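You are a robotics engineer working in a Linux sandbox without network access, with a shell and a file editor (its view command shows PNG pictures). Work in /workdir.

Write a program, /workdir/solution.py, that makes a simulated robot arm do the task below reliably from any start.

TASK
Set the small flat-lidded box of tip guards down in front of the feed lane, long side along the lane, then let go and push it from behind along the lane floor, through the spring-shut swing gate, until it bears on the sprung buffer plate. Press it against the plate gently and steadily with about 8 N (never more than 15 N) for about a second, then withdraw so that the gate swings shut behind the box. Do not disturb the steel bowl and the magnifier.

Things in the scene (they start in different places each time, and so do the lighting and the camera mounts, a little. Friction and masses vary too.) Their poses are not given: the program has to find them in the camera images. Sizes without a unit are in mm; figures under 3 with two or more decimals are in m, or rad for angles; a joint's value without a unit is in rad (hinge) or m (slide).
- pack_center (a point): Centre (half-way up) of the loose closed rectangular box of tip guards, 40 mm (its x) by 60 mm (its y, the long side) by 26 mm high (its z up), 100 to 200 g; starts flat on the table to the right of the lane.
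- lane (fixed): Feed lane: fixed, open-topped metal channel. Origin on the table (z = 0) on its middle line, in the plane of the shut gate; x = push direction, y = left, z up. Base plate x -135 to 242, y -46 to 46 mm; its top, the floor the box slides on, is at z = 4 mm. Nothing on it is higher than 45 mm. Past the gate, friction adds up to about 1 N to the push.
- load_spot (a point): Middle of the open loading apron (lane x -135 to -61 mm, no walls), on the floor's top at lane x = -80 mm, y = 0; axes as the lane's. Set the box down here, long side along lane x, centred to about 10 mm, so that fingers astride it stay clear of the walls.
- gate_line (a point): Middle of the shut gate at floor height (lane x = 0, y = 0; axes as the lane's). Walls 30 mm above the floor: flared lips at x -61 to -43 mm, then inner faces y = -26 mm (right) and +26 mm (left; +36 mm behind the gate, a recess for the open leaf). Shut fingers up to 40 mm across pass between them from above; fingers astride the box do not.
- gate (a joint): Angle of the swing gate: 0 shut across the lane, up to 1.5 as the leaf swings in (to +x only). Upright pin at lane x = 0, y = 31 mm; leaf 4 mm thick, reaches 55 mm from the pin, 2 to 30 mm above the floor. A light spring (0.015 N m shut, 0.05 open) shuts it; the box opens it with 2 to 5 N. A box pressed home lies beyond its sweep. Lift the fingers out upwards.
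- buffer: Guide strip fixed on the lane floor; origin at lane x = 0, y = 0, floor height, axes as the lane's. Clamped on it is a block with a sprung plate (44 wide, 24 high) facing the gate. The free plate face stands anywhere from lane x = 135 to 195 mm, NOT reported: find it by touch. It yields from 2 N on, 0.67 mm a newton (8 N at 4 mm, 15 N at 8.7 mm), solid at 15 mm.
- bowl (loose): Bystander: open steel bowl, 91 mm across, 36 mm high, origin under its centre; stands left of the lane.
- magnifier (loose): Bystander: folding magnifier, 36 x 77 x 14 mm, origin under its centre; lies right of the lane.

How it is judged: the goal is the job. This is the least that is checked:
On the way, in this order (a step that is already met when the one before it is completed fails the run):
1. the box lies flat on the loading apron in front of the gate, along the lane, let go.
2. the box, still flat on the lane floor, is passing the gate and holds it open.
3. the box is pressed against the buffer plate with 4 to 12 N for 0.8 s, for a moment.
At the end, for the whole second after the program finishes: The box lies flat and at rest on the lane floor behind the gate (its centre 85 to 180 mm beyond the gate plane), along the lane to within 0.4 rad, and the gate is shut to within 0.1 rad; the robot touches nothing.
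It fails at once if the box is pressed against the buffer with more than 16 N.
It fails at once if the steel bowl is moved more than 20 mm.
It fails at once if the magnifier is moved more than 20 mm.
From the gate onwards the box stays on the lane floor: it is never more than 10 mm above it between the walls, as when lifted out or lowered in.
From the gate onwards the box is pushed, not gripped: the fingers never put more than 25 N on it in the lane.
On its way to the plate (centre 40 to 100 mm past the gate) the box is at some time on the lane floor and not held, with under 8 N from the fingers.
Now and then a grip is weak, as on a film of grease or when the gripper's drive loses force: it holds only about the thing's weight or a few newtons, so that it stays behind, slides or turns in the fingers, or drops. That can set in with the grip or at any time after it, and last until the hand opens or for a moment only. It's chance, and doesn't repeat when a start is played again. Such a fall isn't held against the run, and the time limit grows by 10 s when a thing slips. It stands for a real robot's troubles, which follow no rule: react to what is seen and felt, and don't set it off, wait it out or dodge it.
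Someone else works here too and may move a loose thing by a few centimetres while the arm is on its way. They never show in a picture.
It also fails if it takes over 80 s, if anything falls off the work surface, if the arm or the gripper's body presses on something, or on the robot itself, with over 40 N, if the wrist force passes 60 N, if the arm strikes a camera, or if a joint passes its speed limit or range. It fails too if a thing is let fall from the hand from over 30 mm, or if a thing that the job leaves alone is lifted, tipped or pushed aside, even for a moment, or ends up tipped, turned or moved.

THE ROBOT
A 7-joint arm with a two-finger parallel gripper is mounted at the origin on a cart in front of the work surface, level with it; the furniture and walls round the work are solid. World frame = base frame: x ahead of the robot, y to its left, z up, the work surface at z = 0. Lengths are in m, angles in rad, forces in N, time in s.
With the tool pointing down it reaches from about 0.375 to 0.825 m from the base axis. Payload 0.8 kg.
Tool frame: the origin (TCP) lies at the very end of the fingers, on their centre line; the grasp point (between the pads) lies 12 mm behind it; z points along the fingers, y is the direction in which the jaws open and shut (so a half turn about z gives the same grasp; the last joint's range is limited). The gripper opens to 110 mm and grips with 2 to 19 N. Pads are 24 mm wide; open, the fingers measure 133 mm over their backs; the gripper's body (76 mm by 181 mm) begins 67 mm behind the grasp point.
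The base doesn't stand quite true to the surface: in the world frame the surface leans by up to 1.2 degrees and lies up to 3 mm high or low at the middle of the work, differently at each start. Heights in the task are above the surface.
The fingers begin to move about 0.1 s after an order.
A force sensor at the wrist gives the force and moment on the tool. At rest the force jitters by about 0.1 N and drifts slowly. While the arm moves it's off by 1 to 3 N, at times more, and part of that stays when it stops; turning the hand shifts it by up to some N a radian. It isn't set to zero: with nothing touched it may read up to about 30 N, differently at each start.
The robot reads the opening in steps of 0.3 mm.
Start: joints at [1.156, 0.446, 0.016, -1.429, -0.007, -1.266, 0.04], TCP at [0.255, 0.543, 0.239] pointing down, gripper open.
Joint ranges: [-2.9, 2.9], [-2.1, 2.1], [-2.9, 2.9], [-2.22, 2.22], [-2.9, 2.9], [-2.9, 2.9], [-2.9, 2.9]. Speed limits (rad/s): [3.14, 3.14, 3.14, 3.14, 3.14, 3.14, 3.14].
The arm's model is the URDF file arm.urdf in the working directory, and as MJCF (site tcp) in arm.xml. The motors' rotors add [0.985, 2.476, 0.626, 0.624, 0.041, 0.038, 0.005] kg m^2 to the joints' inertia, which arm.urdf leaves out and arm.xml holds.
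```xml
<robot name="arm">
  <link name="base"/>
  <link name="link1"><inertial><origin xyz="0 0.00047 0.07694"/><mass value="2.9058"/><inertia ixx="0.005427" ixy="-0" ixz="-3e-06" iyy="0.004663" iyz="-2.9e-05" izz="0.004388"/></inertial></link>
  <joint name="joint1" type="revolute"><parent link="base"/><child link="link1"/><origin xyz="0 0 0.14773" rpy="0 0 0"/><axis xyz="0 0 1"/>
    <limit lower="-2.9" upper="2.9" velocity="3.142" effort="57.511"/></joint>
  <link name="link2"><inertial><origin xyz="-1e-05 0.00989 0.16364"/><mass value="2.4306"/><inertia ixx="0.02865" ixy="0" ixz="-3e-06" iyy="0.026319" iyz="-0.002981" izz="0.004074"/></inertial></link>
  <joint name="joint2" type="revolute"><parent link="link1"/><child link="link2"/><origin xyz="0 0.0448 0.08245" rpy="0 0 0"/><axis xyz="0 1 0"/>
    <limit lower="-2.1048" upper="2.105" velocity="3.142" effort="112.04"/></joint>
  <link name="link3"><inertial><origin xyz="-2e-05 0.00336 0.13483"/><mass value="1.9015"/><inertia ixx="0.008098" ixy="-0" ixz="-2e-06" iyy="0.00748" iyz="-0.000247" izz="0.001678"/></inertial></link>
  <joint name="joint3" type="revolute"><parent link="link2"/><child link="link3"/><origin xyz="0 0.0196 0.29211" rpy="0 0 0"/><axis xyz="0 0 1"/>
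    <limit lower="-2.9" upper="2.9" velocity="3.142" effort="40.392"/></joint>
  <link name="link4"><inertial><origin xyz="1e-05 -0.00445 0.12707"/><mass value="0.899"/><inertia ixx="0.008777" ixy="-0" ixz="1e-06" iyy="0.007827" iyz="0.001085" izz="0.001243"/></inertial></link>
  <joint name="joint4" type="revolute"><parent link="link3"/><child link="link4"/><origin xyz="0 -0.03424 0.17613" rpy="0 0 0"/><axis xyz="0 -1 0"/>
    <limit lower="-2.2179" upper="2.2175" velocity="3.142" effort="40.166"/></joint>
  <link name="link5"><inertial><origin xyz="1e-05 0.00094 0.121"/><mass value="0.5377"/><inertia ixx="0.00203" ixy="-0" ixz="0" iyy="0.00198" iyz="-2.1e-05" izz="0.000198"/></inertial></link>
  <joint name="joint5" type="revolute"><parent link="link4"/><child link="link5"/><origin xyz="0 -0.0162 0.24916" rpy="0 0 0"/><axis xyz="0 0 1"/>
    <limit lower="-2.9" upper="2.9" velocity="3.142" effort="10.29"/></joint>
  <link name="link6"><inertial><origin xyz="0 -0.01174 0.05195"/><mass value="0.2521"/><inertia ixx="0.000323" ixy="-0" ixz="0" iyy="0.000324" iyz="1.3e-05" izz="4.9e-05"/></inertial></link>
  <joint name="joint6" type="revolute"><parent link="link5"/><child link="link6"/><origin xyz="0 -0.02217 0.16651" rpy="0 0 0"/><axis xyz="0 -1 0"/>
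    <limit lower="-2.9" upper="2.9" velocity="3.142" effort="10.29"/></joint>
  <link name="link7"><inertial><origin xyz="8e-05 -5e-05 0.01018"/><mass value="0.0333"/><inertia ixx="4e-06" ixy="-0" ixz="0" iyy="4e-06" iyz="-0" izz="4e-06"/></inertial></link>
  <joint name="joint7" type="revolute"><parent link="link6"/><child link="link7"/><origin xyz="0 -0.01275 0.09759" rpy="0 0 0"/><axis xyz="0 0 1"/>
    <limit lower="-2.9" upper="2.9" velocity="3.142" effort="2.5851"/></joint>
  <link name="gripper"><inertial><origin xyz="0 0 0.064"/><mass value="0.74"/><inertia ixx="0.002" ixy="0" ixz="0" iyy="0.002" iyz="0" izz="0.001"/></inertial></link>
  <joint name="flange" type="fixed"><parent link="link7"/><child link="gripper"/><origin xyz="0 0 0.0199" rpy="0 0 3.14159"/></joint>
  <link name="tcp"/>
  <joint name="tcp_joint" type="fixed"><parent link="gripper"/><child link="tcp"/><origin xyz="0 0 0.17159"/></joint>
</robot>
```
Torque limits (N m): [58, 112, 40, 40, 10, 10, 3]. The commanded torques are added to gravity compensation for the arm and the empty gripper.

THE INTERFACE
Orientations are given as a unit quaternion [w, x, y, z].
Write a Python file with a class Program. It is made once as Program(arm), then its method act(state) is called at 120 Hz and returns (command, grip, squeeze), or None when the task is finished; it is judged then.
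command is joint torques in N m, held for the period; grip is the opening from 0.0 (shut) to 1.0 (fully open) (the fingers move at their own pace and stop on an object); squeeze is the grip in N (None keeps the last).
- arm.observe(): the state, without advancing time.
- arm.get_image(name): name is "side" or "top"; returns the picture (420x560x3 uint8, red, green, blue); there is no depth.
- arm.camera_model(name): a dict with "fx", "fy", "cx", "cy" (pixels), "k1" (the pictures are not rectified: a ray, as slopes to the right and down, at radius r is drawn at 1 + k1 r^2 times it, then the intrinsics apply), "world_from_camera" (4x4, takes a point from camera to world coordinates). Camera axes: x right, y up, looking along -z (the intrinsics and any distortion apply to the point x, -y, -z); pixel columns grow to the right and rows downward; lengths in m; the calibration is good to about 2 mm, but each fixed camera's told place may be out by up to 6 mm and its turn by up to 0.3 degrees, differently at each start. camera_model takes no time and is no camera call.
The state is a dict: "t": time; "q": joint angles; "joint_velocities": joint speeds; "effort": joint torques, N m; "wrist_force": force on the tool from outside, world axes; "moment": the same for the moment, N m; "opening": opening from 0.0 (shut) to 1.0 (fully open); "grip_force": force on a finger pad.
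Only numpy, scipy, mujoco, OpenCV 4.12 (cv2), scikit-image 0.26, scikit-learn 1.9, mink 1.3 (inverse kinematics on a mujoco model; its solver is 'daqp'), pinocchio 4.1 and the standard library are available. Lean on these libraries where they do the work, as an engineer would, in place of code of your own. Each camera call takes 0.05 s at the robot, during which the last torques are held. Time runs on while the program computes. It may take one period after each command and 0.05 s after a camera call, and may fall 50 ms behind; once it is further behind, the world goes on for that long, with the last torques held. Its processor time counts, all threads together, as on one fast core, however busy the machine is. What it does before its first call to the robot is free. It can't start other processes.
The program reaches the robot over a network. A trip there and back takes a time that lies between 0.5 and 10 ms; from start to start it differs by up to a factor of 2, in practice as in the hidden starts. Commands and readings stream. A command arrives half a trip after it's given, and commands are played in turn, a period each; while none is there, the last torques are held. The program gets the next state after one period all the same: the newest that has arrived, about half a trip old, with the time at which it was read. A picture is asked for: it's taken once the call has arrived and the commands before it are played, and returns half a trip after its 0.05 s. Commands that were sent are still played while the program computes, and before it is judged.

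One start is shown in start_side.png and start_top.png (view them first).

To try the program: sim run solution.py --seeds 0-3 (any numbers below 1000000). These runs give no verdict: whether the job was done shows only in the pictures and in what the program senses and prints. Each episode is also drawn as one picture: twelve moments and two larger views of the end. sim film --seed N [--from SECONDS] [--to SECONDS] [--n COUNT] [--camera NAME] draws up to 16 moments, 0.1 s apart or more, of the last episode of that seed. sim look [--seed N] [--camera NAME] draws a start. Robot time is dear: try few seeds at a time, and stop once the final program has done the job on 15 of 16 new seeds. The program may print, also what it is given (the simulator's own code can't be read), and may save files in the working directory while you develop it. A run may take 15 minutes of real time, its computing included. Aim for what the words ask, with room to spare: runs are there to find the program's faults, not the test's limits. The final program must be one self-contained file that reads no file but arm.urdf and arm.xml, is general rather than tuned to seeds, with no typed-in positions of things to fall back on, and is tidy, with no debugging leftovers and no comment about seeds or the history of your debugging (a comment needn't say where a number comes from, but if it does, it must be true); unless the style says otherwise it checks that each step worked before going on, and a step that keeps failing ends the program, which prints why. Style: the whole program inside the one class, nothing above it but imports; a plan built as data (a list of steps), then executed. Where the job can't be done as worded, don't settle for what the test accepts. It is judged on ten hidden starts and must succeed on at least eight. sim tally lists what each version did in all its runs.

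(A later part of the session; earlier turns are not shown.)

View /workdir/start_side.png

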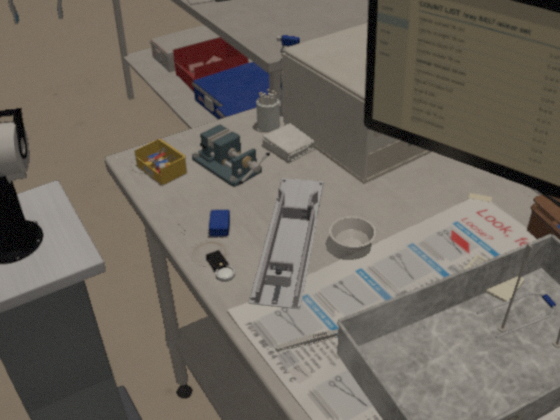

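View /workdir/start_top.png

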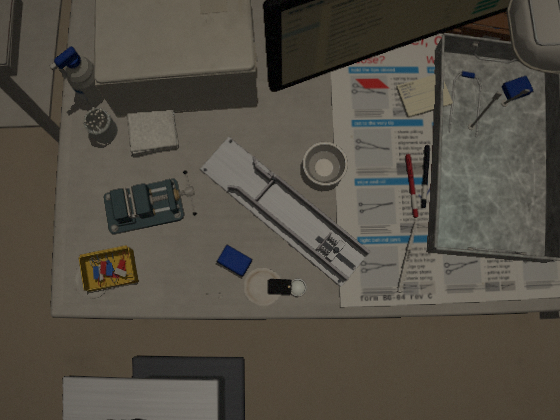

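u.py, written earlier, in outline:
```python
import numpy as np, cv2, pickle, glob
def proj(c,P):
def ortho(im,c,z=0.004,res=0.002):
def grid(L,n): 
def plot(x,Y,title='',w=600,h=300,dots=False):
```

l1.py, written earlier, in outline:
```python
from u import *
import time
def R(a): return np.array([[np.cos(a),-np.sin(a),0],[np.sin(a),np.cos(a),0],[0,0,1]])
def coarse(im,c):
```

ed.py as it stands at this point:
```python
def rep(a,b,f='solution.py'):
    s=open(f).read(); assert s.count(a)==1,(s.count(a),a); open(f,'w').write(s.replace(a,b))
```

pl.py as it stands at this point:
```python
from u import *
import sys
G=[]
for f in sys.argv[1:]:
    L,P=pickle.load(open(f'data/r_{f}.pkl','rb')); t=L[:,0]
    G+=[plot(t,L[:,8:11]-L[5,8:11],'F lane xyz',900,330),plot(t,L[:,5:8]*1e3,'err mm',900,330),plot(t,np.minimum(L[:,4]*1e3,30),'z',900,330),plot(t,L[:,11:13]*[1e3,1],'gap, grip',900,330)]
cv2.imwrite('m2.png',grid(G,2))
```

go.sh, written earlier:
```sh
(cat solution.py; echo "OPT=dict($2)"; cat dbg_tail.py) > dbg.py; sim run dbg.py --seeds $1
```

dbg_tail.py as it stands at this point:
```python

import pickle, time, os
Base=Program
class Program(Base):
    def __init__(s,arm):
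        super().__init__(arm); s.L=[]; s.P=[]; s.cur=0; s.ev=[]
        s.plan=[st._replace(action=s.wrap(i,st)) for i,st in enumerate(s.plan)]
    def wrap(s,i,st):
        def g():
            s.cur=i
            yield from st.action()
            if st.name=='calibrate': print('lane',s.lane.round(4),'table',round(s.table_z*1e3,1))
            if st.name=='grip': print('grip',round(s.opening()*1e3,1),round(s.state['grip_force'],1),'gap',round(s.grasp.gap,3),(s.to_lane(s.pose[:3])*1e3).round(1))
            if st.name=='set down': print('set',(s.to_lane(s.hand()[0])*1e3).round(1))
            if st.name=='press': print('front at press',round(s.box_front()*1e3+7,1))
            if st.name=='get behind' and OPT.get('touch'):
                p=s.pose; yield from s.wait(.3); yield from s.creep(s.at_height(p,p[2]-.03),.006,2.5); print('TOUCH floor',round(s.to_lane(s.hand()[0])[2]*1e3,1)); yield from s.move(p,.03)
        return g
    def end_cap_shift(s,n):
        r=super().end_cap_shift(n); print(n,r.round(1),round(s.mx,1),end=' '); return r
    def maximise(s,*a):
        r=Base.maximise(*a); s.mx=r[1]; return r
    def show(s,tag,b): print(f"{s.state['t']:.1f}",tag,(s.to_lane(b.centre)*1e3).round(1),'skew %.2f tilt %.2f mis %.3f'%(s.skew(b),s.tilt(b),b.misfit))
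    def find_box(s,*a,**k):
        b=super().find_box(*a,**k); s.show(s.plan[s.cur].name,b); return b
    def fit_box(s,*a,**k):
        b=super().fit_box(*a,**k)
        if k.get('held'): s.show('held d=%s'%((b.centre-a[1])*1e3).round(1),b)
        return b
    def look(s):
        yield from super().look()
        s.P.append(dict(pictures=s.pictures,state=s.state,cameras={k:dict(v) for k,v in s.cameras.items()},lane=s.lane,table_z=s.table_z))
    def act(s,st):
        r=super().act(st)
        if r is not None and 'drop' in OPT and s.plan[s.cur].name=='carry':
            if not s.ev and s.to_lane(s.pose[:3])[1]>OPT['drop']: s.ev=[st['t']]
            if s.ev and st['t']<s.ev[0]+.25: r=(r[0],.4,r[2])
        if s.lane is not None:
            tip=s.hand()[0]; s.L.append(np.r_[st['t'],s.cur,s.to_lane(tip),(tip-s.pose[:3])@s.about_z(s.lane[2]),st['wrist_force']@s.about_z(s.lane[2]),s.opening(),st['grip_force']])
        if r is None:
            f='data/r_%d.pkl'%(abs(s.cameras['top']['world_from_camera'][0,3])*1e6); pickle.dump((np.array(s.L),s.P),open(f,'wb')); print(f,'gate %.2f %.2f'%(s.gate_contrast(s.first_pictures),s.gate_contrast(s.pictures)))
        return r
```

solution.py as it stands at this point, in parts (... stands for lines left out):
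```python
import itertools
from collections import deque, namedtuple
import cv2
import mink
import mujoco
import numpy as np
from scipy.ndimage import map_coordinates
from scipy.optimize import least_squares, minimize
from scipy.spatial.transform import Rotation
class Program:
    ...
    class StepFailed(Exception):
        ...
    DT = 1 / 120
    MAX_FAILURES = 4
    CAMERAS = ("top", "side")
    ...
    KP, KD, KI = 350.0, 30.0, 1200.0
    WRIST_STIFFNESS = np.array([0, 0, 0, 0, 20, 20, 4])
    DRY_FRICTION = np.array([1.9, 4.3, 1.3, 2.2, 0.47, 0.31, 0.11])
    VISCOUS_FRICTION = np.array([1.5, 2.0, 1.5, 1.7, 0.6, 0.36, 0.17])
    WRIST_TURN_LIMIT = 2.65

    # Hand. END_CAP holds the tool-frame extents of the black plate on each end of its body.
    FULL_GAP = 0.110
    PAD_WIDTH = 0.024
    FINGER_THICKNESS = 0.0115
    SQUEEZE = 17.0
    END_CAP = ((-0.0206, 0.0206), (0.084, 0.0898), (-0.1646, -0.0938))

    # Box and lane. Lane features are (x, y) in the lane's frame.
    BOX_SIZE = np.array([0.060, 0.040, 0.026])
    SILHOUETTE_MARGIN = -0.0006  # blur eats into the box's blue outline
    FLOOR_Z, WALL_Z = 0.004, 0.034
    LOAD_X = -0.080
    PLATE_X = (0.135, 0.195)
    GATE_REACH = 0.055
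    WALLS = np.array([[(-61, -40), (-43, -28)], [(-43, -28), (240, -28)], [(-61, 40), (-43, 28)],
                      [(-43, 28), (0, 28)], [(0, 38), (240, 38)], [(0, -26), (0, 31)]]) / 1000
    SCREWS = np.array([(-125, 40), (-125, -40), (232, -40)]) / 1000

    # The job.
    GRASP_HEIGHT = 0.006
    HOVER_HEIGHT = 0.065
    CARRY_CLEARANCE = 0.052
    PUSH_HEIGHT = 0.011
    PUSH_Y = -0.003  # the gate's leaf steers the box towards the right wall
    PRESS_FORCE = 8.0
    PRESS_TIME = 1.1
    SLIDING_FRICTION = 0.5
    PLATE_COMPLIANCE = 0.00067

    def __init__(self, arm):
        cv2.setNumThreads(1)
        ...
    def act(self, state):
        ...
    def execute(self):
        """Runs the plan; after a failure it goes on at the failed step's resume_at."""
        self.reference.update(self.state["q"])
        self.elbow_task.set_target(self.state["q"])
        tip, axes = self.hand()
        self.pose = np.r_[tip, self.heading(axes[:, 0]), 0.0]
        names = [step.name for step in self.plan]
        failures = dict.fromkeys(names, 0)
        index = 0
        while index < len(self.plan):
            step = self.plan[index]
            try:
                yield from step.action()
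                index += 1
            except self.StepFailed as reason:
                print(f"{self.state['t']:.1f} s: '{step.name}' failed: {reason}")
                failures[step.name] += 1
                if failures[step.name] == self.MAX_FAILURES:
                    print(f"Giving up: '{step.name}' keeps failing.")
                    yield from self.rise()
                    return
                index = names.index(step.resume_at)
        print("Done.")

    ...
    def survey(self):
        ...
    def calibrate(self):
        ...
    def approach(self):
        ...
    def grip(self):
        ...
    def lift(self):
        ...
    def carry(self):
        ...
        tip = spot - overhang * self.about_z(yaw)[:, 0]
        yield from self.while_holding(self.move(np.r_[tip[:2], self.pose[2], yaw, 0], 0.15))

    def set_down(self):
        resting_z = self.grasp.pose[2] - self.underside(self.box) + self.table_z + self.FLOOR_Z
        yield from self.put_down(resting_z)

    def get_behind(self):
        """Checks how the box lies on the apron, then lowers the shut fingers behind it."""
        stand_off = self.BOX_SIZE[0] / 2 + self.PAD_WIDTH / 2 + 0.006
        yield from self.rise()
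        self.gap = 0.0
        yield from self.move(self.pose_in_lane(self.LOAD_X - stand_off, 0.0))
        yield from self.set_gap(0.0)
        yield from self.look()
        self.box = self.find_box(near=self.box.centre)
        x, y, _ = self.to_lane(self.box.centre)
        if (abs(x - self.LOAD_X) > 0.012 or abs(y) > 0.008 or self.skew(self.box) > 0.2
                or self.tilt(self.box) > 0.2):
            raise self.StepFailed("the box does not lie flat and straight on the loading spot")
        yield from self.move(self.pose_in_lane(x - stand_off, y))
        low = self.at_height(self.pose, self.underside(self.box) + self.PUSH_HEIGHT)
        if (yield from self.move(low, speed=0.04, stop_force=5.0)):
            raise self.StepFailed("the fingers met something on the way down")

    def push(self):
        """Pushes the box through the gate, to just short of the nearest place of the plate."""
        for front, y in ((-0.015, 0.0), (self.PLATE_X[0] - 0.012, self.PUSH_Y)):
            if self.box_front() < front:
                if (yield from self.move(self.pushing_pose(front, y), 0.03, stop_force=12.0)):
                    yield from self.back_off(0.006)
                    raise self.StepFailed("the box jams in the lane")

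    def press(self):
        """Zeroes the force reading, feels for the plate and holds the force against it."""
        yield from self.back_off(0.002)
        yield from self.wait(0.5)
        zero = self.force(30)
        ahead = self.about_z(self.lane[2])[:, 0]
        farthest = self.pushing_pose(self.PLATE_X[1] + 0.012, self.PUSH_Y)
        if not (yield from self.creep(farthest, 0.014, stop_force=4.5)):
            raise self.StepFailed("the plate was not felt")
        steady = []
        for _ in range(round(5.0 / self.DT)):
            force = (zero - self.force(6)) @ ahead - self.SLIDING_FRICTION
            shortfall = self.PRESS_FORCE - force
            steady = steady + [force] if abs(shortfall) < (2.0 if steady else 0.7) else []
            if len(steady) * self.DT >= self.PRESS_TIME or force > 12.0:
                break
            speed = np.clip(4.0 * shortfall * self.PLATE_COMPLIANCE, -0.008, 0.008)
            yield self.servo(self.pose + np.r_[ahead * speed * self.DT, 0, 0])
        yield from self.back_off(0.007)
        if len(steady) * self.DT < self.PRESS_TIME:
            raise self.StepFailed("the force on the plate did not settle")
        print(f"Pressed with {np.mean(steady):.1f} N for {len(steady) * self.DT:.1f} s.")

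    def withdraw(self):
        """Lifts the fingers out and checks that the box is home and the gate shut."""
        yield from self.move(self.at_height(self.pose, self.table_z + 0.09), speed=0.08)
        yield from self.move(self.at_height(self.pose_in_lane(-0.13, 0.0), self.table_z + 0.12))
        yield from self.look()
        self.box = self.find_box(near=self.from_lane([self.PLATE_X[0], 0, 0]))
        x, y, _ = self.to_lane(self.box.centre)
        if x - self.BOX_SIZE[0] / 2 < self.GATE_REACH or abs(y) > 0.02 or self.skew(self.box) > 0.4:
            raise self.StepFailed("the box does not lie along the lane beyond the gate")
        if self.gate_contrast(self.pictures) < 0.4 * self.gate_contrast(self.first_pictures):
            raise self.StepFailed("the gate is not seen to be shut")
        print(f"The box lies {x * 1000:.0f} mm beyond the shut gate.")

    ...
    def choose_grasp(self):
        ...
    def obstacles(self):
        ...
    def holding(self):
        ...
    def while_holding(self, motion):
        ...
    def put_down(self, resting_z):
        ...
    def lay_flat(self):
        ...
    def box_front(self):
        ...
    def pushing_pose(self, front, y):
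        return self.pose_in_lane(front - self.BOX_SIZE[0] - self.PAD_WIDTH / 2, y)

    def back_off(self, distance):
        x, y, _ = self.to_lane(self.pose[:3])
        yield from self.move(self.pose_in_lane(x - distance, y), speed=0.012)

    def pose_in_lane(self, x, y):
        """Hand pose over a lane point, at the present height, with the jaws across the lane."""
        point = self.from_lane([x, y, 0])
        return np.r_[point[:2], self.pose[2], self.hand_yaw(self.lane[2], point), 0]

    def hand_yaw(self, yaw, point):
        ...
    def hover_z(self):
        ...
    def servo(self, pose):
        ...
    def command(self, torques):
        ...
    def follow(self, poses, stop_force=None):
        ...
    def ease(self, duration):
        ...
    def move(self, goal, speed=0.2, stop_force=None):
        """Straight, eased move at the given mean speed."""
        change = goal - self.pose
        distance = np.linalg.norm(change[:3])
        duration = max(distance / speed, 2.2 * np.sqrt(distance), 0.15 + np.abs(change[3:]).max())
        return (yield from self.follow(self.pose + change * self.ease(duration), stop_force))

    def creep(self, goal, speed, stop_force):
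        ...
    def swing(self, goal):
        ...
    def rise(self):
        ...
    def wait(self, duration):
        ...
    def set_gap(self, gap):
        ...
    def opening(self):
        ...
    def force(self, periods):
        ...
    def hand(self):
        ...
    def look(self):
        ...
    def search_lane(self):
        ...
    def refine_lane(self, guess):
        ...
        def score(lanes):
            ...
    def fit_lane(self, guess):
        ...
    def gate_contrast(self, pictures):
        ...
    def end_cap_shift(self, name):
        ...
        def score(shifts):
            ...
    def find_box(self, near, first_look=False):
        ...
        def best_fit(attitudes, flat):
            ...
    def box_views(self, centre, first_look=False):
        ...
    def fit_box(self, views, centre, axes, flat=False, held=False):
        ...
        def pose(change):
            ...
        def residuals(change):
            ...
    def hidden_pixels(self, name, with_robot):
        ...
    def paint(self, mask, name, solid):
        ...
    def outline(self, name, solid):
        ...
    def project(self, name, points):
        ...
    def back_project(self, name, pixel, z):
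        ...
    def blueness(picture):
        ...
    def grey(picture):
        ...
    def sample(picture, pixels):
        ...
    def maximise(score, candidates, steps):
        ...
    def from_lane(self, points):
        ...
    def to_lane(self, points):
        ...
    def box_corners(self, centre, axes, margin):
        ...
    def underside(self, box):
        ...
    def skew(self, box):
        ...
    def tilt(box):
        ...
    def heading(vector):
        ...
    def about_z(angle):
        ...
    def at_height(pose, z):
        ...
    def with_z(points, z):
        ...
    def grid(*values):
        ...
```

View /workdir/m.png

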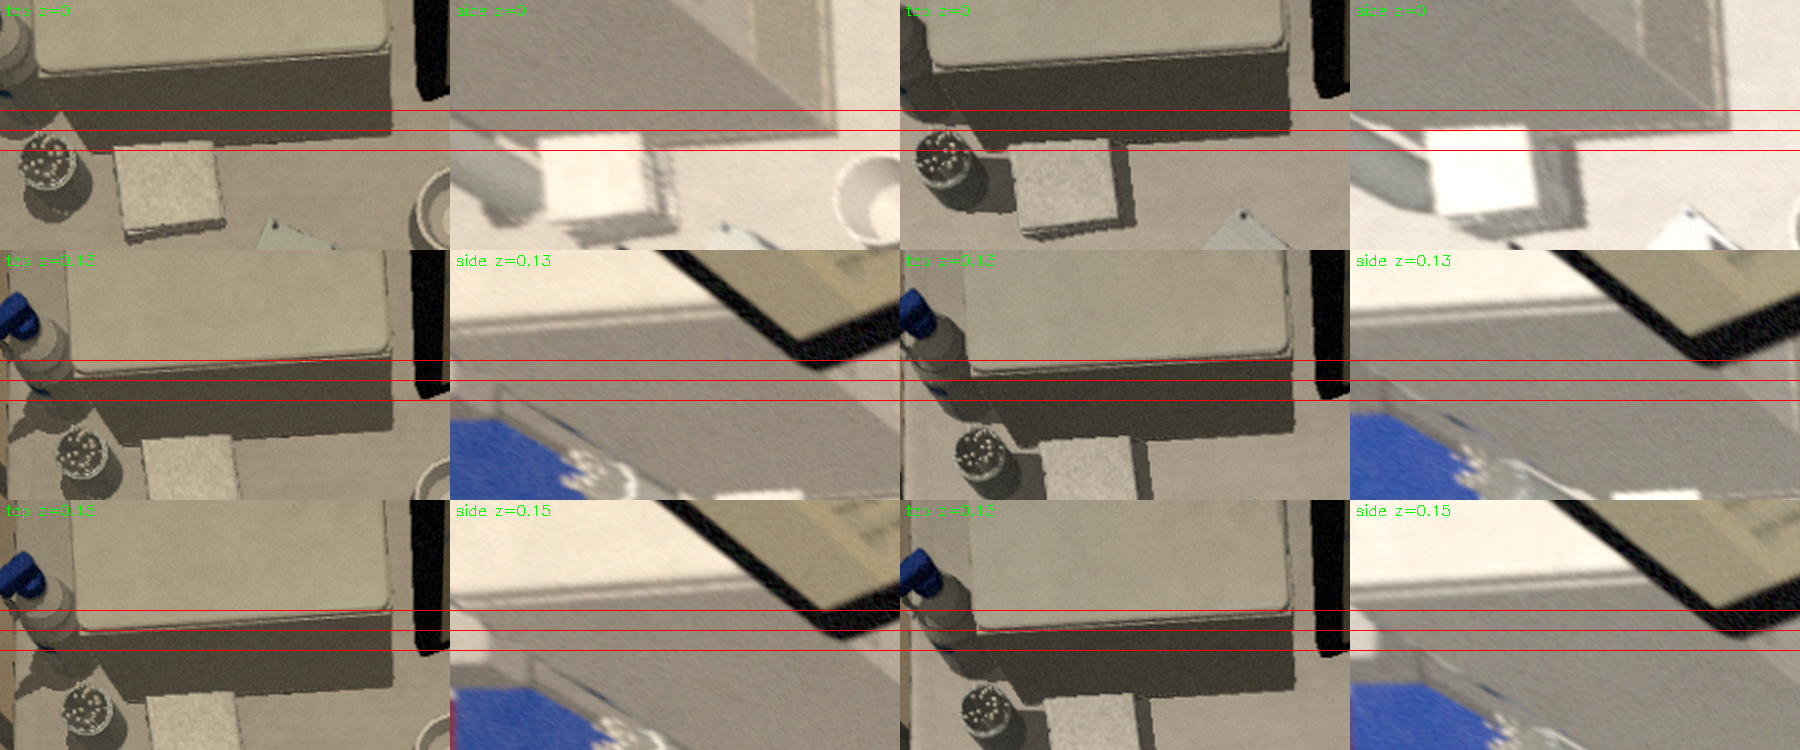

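```bash
cd /workdir; cat > g4.py <<'E'
from u import *
from l1 import R
from scipy.optimize import least_squares
L,P=pickle.load(open('data/r_258980.pkl','rb')); C=P[2]['cameras']; l=P[2]['lane']
rng=np.random.default_rng(0); S=rng.uniform([.5,-.275,3.96],[.565,-.215,4.31],(4000,3))
for n,t,s in [('ballA',(182,161.2),(273,140.5)),('ballB',(192.3,203.3),(245.7,168.5)),('hub',(186.7,180.5),(259.2,152)),('jaw',(90+308/6,130+262/6),(180+(1245-858)/6,90+190/6)),('screw',(90+655/6,130+38/6),(180+(1607-858)/6,90+413/6))]:
    r=least_squares(lambda p:np.r_[proj(C['top'],p)+.5-t,proj(C['side'],p)+.5-s],[.5,0,0]);print(n,(r.x+[0,0,.0047]).round(3),((r.x-[*l[:2],0])@R(l[2])).round(3),r.fun.round(1))
    q=np.array([((r.x-[*b[:2],0])@R(b[2]))[:2]*1e3 for b in S])
    if n=='ballA': print([(xr,w,((q[:,0]>xr-4)&(abs(q[:,1])<w+4)).mean()) for xr,w in ((-140,14),(-147,19),(-133,14),(-128,14))])
    if n=='hub': print(((q[:,0]>-102)&(q[:,1]>-49)).mean(), ((q[:,0]>-150)&(q[:,1]>-24)).mean())
L,I=pickle.load(open('t2.pkl','rb'));V=[]
for k,ax in ((2,1),(5,1),(1,0)):
    d=I[k]; p,Rm=d['fk']; A,Z=np.meshgrid(np.arange(-.07,.07,.00025),np.arange(-.13,.02,.00025))
    Q=np.stack([A*0,A,Z] if ax else [A,A*0+(.06),Z],-1)
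    uv=(proj(d['side'][1],Q@Rm.T+p-[0,0,.0047])+[-.63,-5.65]).astype('f4'); m=cv2.convertScaleAbs(cv2.remap(d['side'][0],uv[...,0],uv[...,1],cv2.INTER_CUBIC)[...,::-1].copy(),alpha=1.4)
    m[::40,::2]=(0,0,255); m[::2,::40]=(0,0,255); V.append(m)
cv2.imwrite('m.png',np.hstack(V))
E
python g4.py; for s in $(seq 16 63); do sim look --seed $s --camera top >/dev/null; done; ls pics | grep look | head -3; python -c "
from u import *
F=[glob.glob(f'pics/look_{s}.png')+glob.glob(f'pics/look_{s}_*.png') for s in range(16,64)]
V=[]
for s,f in enumerate(F):
    m=cv2.imread(f[0])[80:300,130:370].copy(); cv2.putText(m,str(s+16),(3,15),0,.5,(0,255,0)); V.append(m)
cv2.imwrite('m2.png',cv2.convertScaleAbs(grid(V,8),alpha=1.4))"
```

View /workdir/m.png

View /workdir/m2.png

```text
ballA [ 0.559 -0.097  0.059] [-0.125 -0.029  0.054] [-0.1  0.3  0.4 -0.1]
[(-140, 14, np.float64(0.02375)), (-147, 19, np.float64(0.0475)), (-133, 14, np.float64(0.0155)), (-128, 14, np.float64(0.007))]
ballB [ 0.481 -0.113  0.026] [-0.078 -0.094  0.021] [-0.2  0.6  0.7 -0.2]
hub [ 0.522 -0.104  0.048] [-0.103 -0.061  0.044] [-0.4  1.   1.1 -0.3]
0.0005 0.0
jaw [ 0.532 -0.02   0.076] [-0.184 -0.085  0.072] [-0.2  0.5  0.6 -0.2]
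screw [ 0.624 -0.124  0.001] [-0.126  0.041 -0.004] [-0.3  0.6  0.7 -0.2]
look_1.png
look_10.png
look_11.png
Traceback (most recent call last):
  File "<string>", line 6, in <module>
    m=cv2.imread(f[0])[80:300,130:370].copy(); cv2.putText(m,str(s+16),(3,15),0,.5,(0,255,0)); V.append(m)
                 ~^^^
IndexError: list index out of range
```

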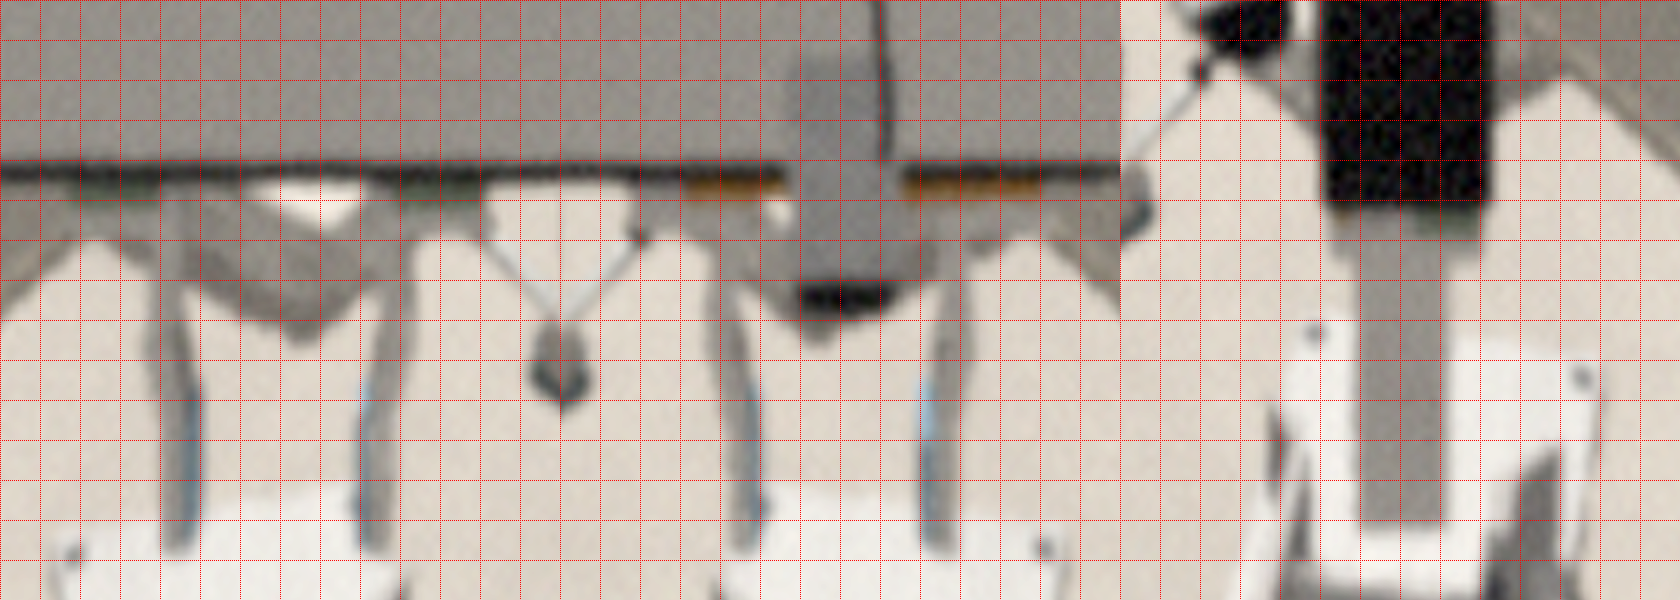

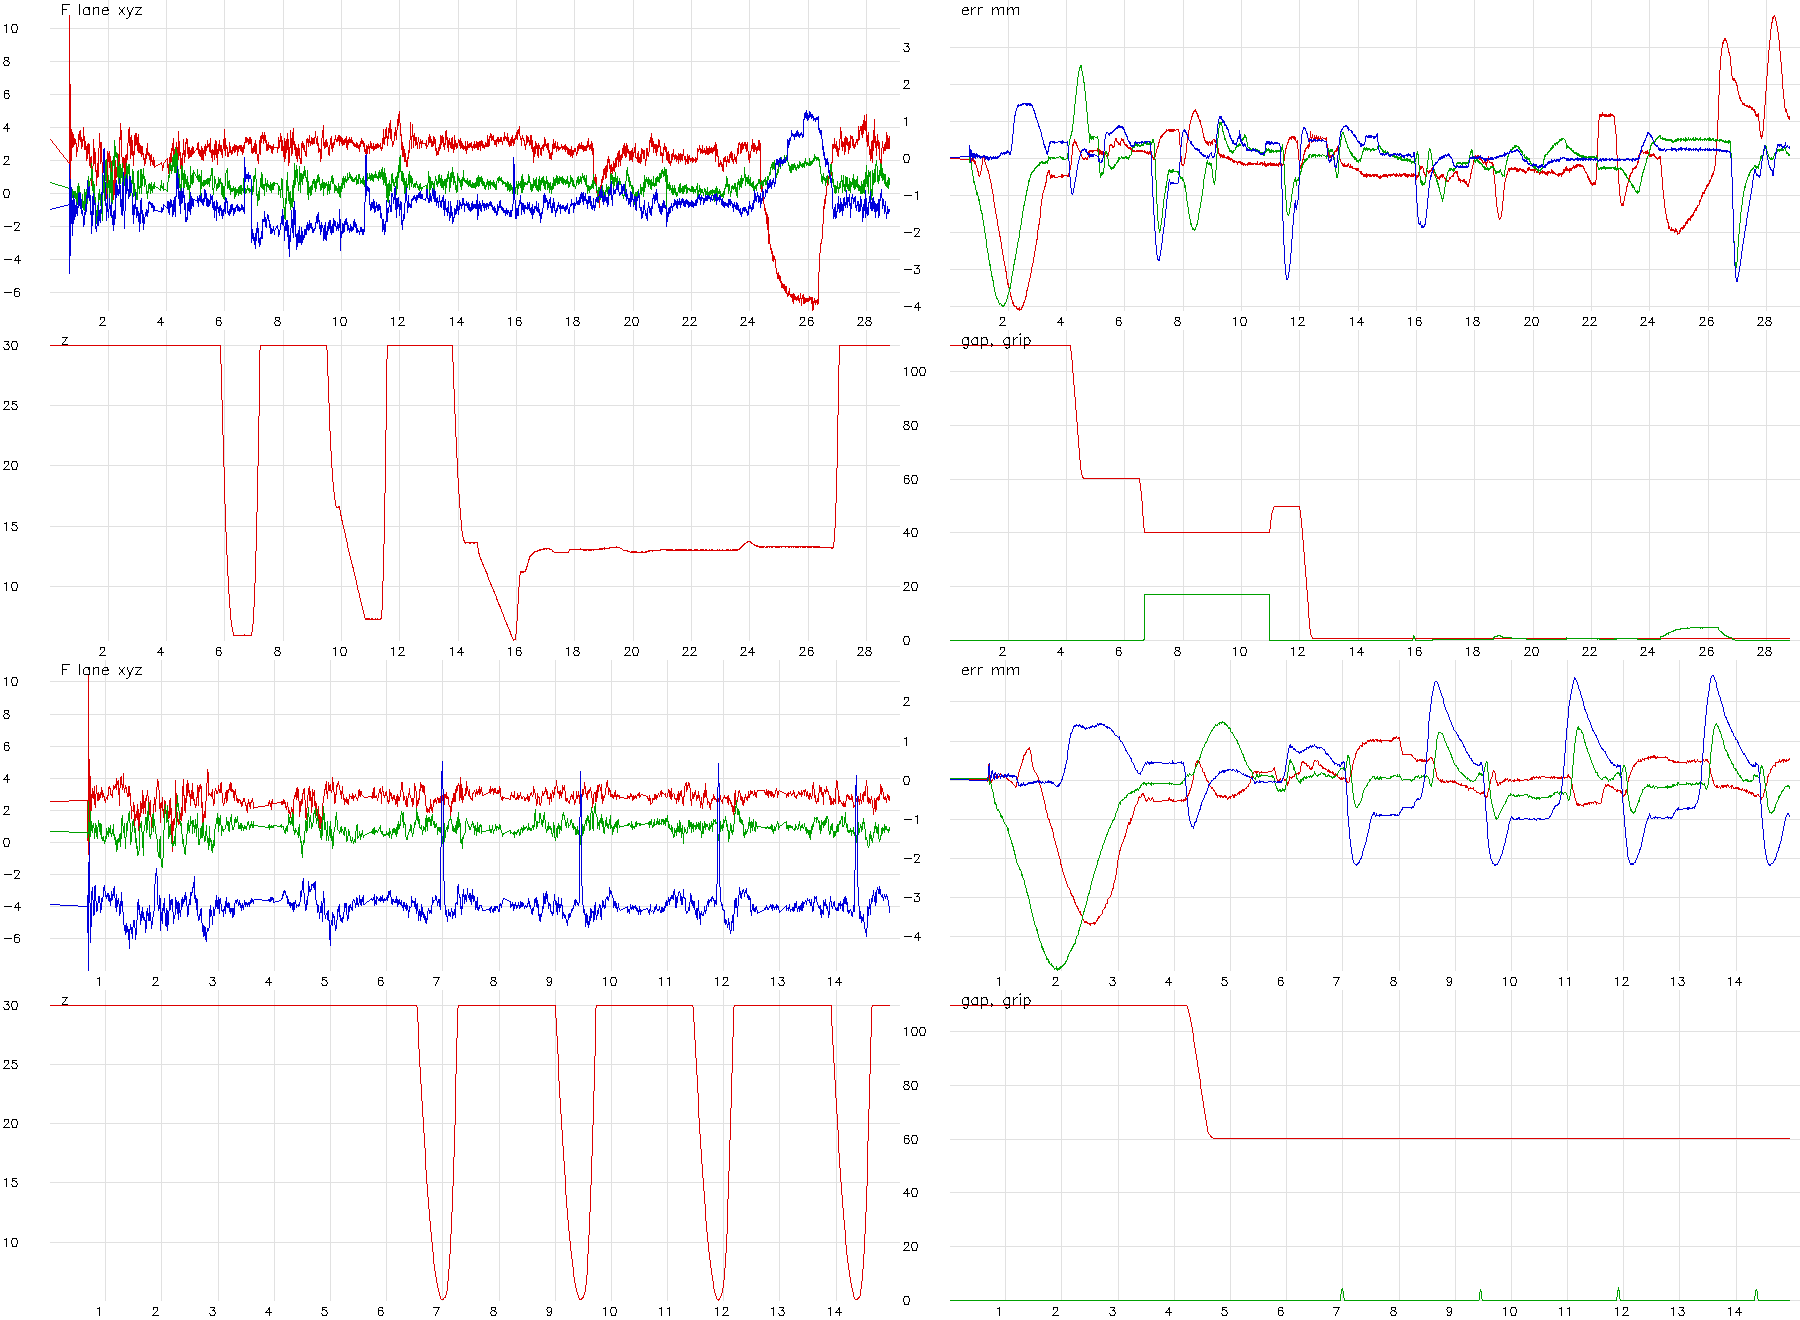

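```bash
cd /workdir; python - <<'E'
from ed import rep
rep("(-0.1646, -0.0938)","(-0.1693, -0.0985)")
rep("GRASP_HEIGHT = 0.006","GRASP_HEIGHT = 0.005")
rep("    PUSH_HEIGHT = 0.011\n","    PUSH_HEIGHT = 0.011\n    ENTRY_LEAN = 0.6\n")
s=open('solution.py').read()
a=s.index("    def get_behind"); b=s.index("    def push(self)")
rep(s[a:b],'''    def get_behind(self):
        """Checks how the box lies on the apron, then slides the shut fingers down behind it.

        The hand leans forward over the box, so that its body stays above the apron and clear of
        whatever stands behind it.
        """
        yield from self.rise()
        yield from self.set_gap(0.0)
        yield from self.look()
        self.box = self.find_box(near=self.box.centre)
        x, y, _ = self.to_lane(self.box.centre)
        if (abs(x - self.LOAD_X) > 0.012 or abs(y) > 0.008 or self.skew(self.box) > 0.2
                or self.tilt(self.box) > 0.2):
            raise self.StepFailed("the box does not lie flat and straight on the loading spot")
        slope = np.tan(self.ENTRY_LEAN)
        tip_z = self.underside(self.box) + self.PUSH_HEIGHT
        tip_x = (x - self.BOX_SIZE[0] / 2 - 0.006 - self.PAD_WIDTH / 2 / np.cos(self.ENTRY_LEAN)
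                 - slope * (self.BOX_SIZE[2] - self.PUSH_HEIGHT))
        yield from self.move(self.pose_in_lane(tip_x + slope * (self.pose[2] - tip_z), y, self.ENTRY_LEAN))
        low = self.at_height(self.pose_in_lane(tip_x, y, self.ENTRY_LEAN), tip_z)
        if (yield from self.move(low, speed=0.04, stop_force=5.0)):
            raise self.StepFailed("the fingers met something on the way down")

''')
rep("((-0.015, 0.0),","((-0.008, 0.0),")
rep('"""Pushes the box through the gate, to just short of the nearest place of the plate."""','"""Pushes the box up to the gate, righting the hand, then on to just short of the plate."""')
rep("def pose_in_lane(self, x, y):","def pose_in_lane(self, x, y, lean=0.0):")
rep("self.hand_yaw(self.lane[2], point), 0]","self.hand_yaw(self.lane[2], point), -lean]")
rep("0.15 + np.abs(change[3:]).max())","0.15 + abs(change[3]),\n                       2.2 * abs(change[4]))")
rep("self.pose_in_lane(-0.13, 0.0), self.table_z + 0.12","self.pose_in_lane(-0.04, -0.04), self.table_z + 0.12")
rep("""            force = (zero - self.force(6)) @ ahead - self.SLIDING_FRICTION
""","""            load = zero - self.force(6)
            force = load @ ahead - self.SLIDING_FRICTION
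""")
rep("""            yield self.servo(self.pose + np.r_[ahead * speed * self.DT, 0, 0])
""","""            # Giving way to cross loads keeps floor and wall friction out of the reading.
            give_way = np.clip(-0.001 * (load - ahead * (load @ ahead)), -0.002, 0.002)
            yield self.servo(self.pose + np.r_[ahead * speed + give_way, 0, 0] * self.DT)
""")
rep("""        names = [step.name""","""        for _ in range(3):  # settles the reference on the exactly upright pose
            self.servo(self.pose)
        names = [step.name""")
rep("p=s.pose; yield from s.wait(.3)","p=s.pose; yield from s.wait(.3)",'dbg_tail.py')
E
sh go.sh 0-2; python pl.py 258980 218537;python -c "
from u import *
V=[]
for s in range(48):
    m=cv2.imread(f'pics/look_{s+7}.png')[80:300,130:370].copy(); cv2.putText(m,str(s+16),(3,15),0,.5,(0,255,0)); V.append(m)
cv2.imwrite('m.png',cv2.convertScaleAbs(grid(V,8),alpha=1.4))"
```

View /workdir/m2.png

View /workdir/m.png

```text
seed 0: ran (31.43 s, 1.23 s of it while the program computed)
  peaks (forces smoothed over 0.04 s; joint_speed as a share of its limit): {'wrist_N': 9.59, 'joint_speed': 0.52}
  printed:
    top [ 0.2 -2.3] 6.1 side [-1.5  1.5] 6.1 3.6 calibrate [  18.8 -145.    17.1] skew 0.93 tilt 0.00 mis 0.047
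    lane [ 0.5612 -0.2584  4.068 ] table 4.1
    3.9 approach [  19.1 -144.5   13.9] skew 0.92 tilt 0.00 mis 0.048
    5.0 approach [  16.7 -145.4   12.4] skew 0.86 tilt 0.00 mis 0.054
    grip 41.1 16.5 gap 0.06 [  16.7 -145.4    4.4]
    7.9 held d=[-0.3  0.1  1.2] [  16.8 -145.7   66.2] skew 1.02 tilt 0.08 mis 0.010
    set [-80.3   0.1   8.7]
    12.7 get behind [-77.4  -0.2  16.7] skew 0.06 tilt 0.00 mis 0.032
    Pressed with 8.0 N for 1.1 s.
    front at press 162.0
    29.4 withdraw [121.2  -7.9  25.6] skew 0.07 tilt 0.40 mis 0.042
    The box lies 121 mm beyond the shut gate.
    Done.
    data/r_237707.pkl gate 0.69 0.57
seed 1: ran (30.62 s, 1.37 s of it while the program computed)
  peaks (forces smoothed over 0.04 s; joint_speed as a share of its limit): {'wrist_N': 8.92, 'joint_speed': 0.53}
  printed:
    top [-3.8  2.7] 7.0 side [2.3 1.4] 6.3 3.6 calibrate [  -5.8 -141.3   13.8] skew 0.37 tilt 0.00 mis 0.042
    lane [ 0.5367 -0.2231  4.2973] table 0.8
    3.9 approach [  -5.6 -141.6   13.9] skew 0.38 tilt 0.00 mis 0.044
    4.9 approach [  -8.2 -142.5   12.5] skew 0.37 tilt 0.00 mis 0.043
    grip 40.1 16.9 gap 0.06 [  -8.2 -142.5    4.5]
    7.7 held d=[ 0.1 -0.7 -2.5] [  -7.6 -142.1   62.5] skew 0.37 tilt 0.09 mis 0.013
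    set [-80.1   0.2   6.2]
    12.7 get behind [-77.   -0.   15.6] skew 0.02 tilt 0.00 mis 0.073
    Pressed with 8.2 N for 1.1 s.
    front at press 148.1
    28.8 withdraw [108.3  -4.6  26. ] skew 0.06 tilt 0.41 mis 0.043
    The box lies 108 mm beyond the shut gate.
    Done.
    data/r_258980.pkl gate 0.54 0.53
seed 2: ran (34.5 s, 1.12 s of it while the program computed)
  peaks (forces smoothed over 0.04 s; joint_speed as a share of its limit): {'wrist_N': 8.72, 'joint_speed': 0.55}
  printed:
    top [-0.5 -2.8] 6.5 side [-0.4 -3.3] 6.0 3.6 calibrate [  17.8 -126.3   12.7] skew 0.02 tilt 0.00 mis 0.029
    lane [ 0.5197 -0.2615  3.992 ] table -0.3
    3.9 approach [  17.5 -126.5   12.8] skew 0.03 tilt 0.00 mis 0.033
    5.5 approach [  16.6 -126.4   12.2] skew 0.05 tilt 0.00 mis 0.038
    grip 40.8 16.6 gap 0.06 [  16.6 -126.4    4.2]
    8.4 held d=[-0.2  0.3  0.8] [  16.5 -126.8   65.8] skew 0.01 tilt 0.03 mis 0.015
    set [-80.2   0.1   9. ]
    13.1 get behind [-79.5  -0.2  17. ] skew 0.00 tilt 0.00 mis 0.025
    Pressed with 8.0 N for 1.1 s.
    front at press 198.8
    32.6 withdraw [158.8  -3.9  25.5] skew 0.05 tilt 0.39 mis 0.049
    The box lies 159 mm beyond the shut gate.
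    Done.
    data/r_218537.pkl gate 0.64 0.63
seed 0 drawn, picture: /workdir/pics/film_24_0.png
seed 1 drawn, picture: /workdir/pics/film_24_1.png
seed 2 drawn, picture: /workdir/pics/film_24_2.png
3 run
```

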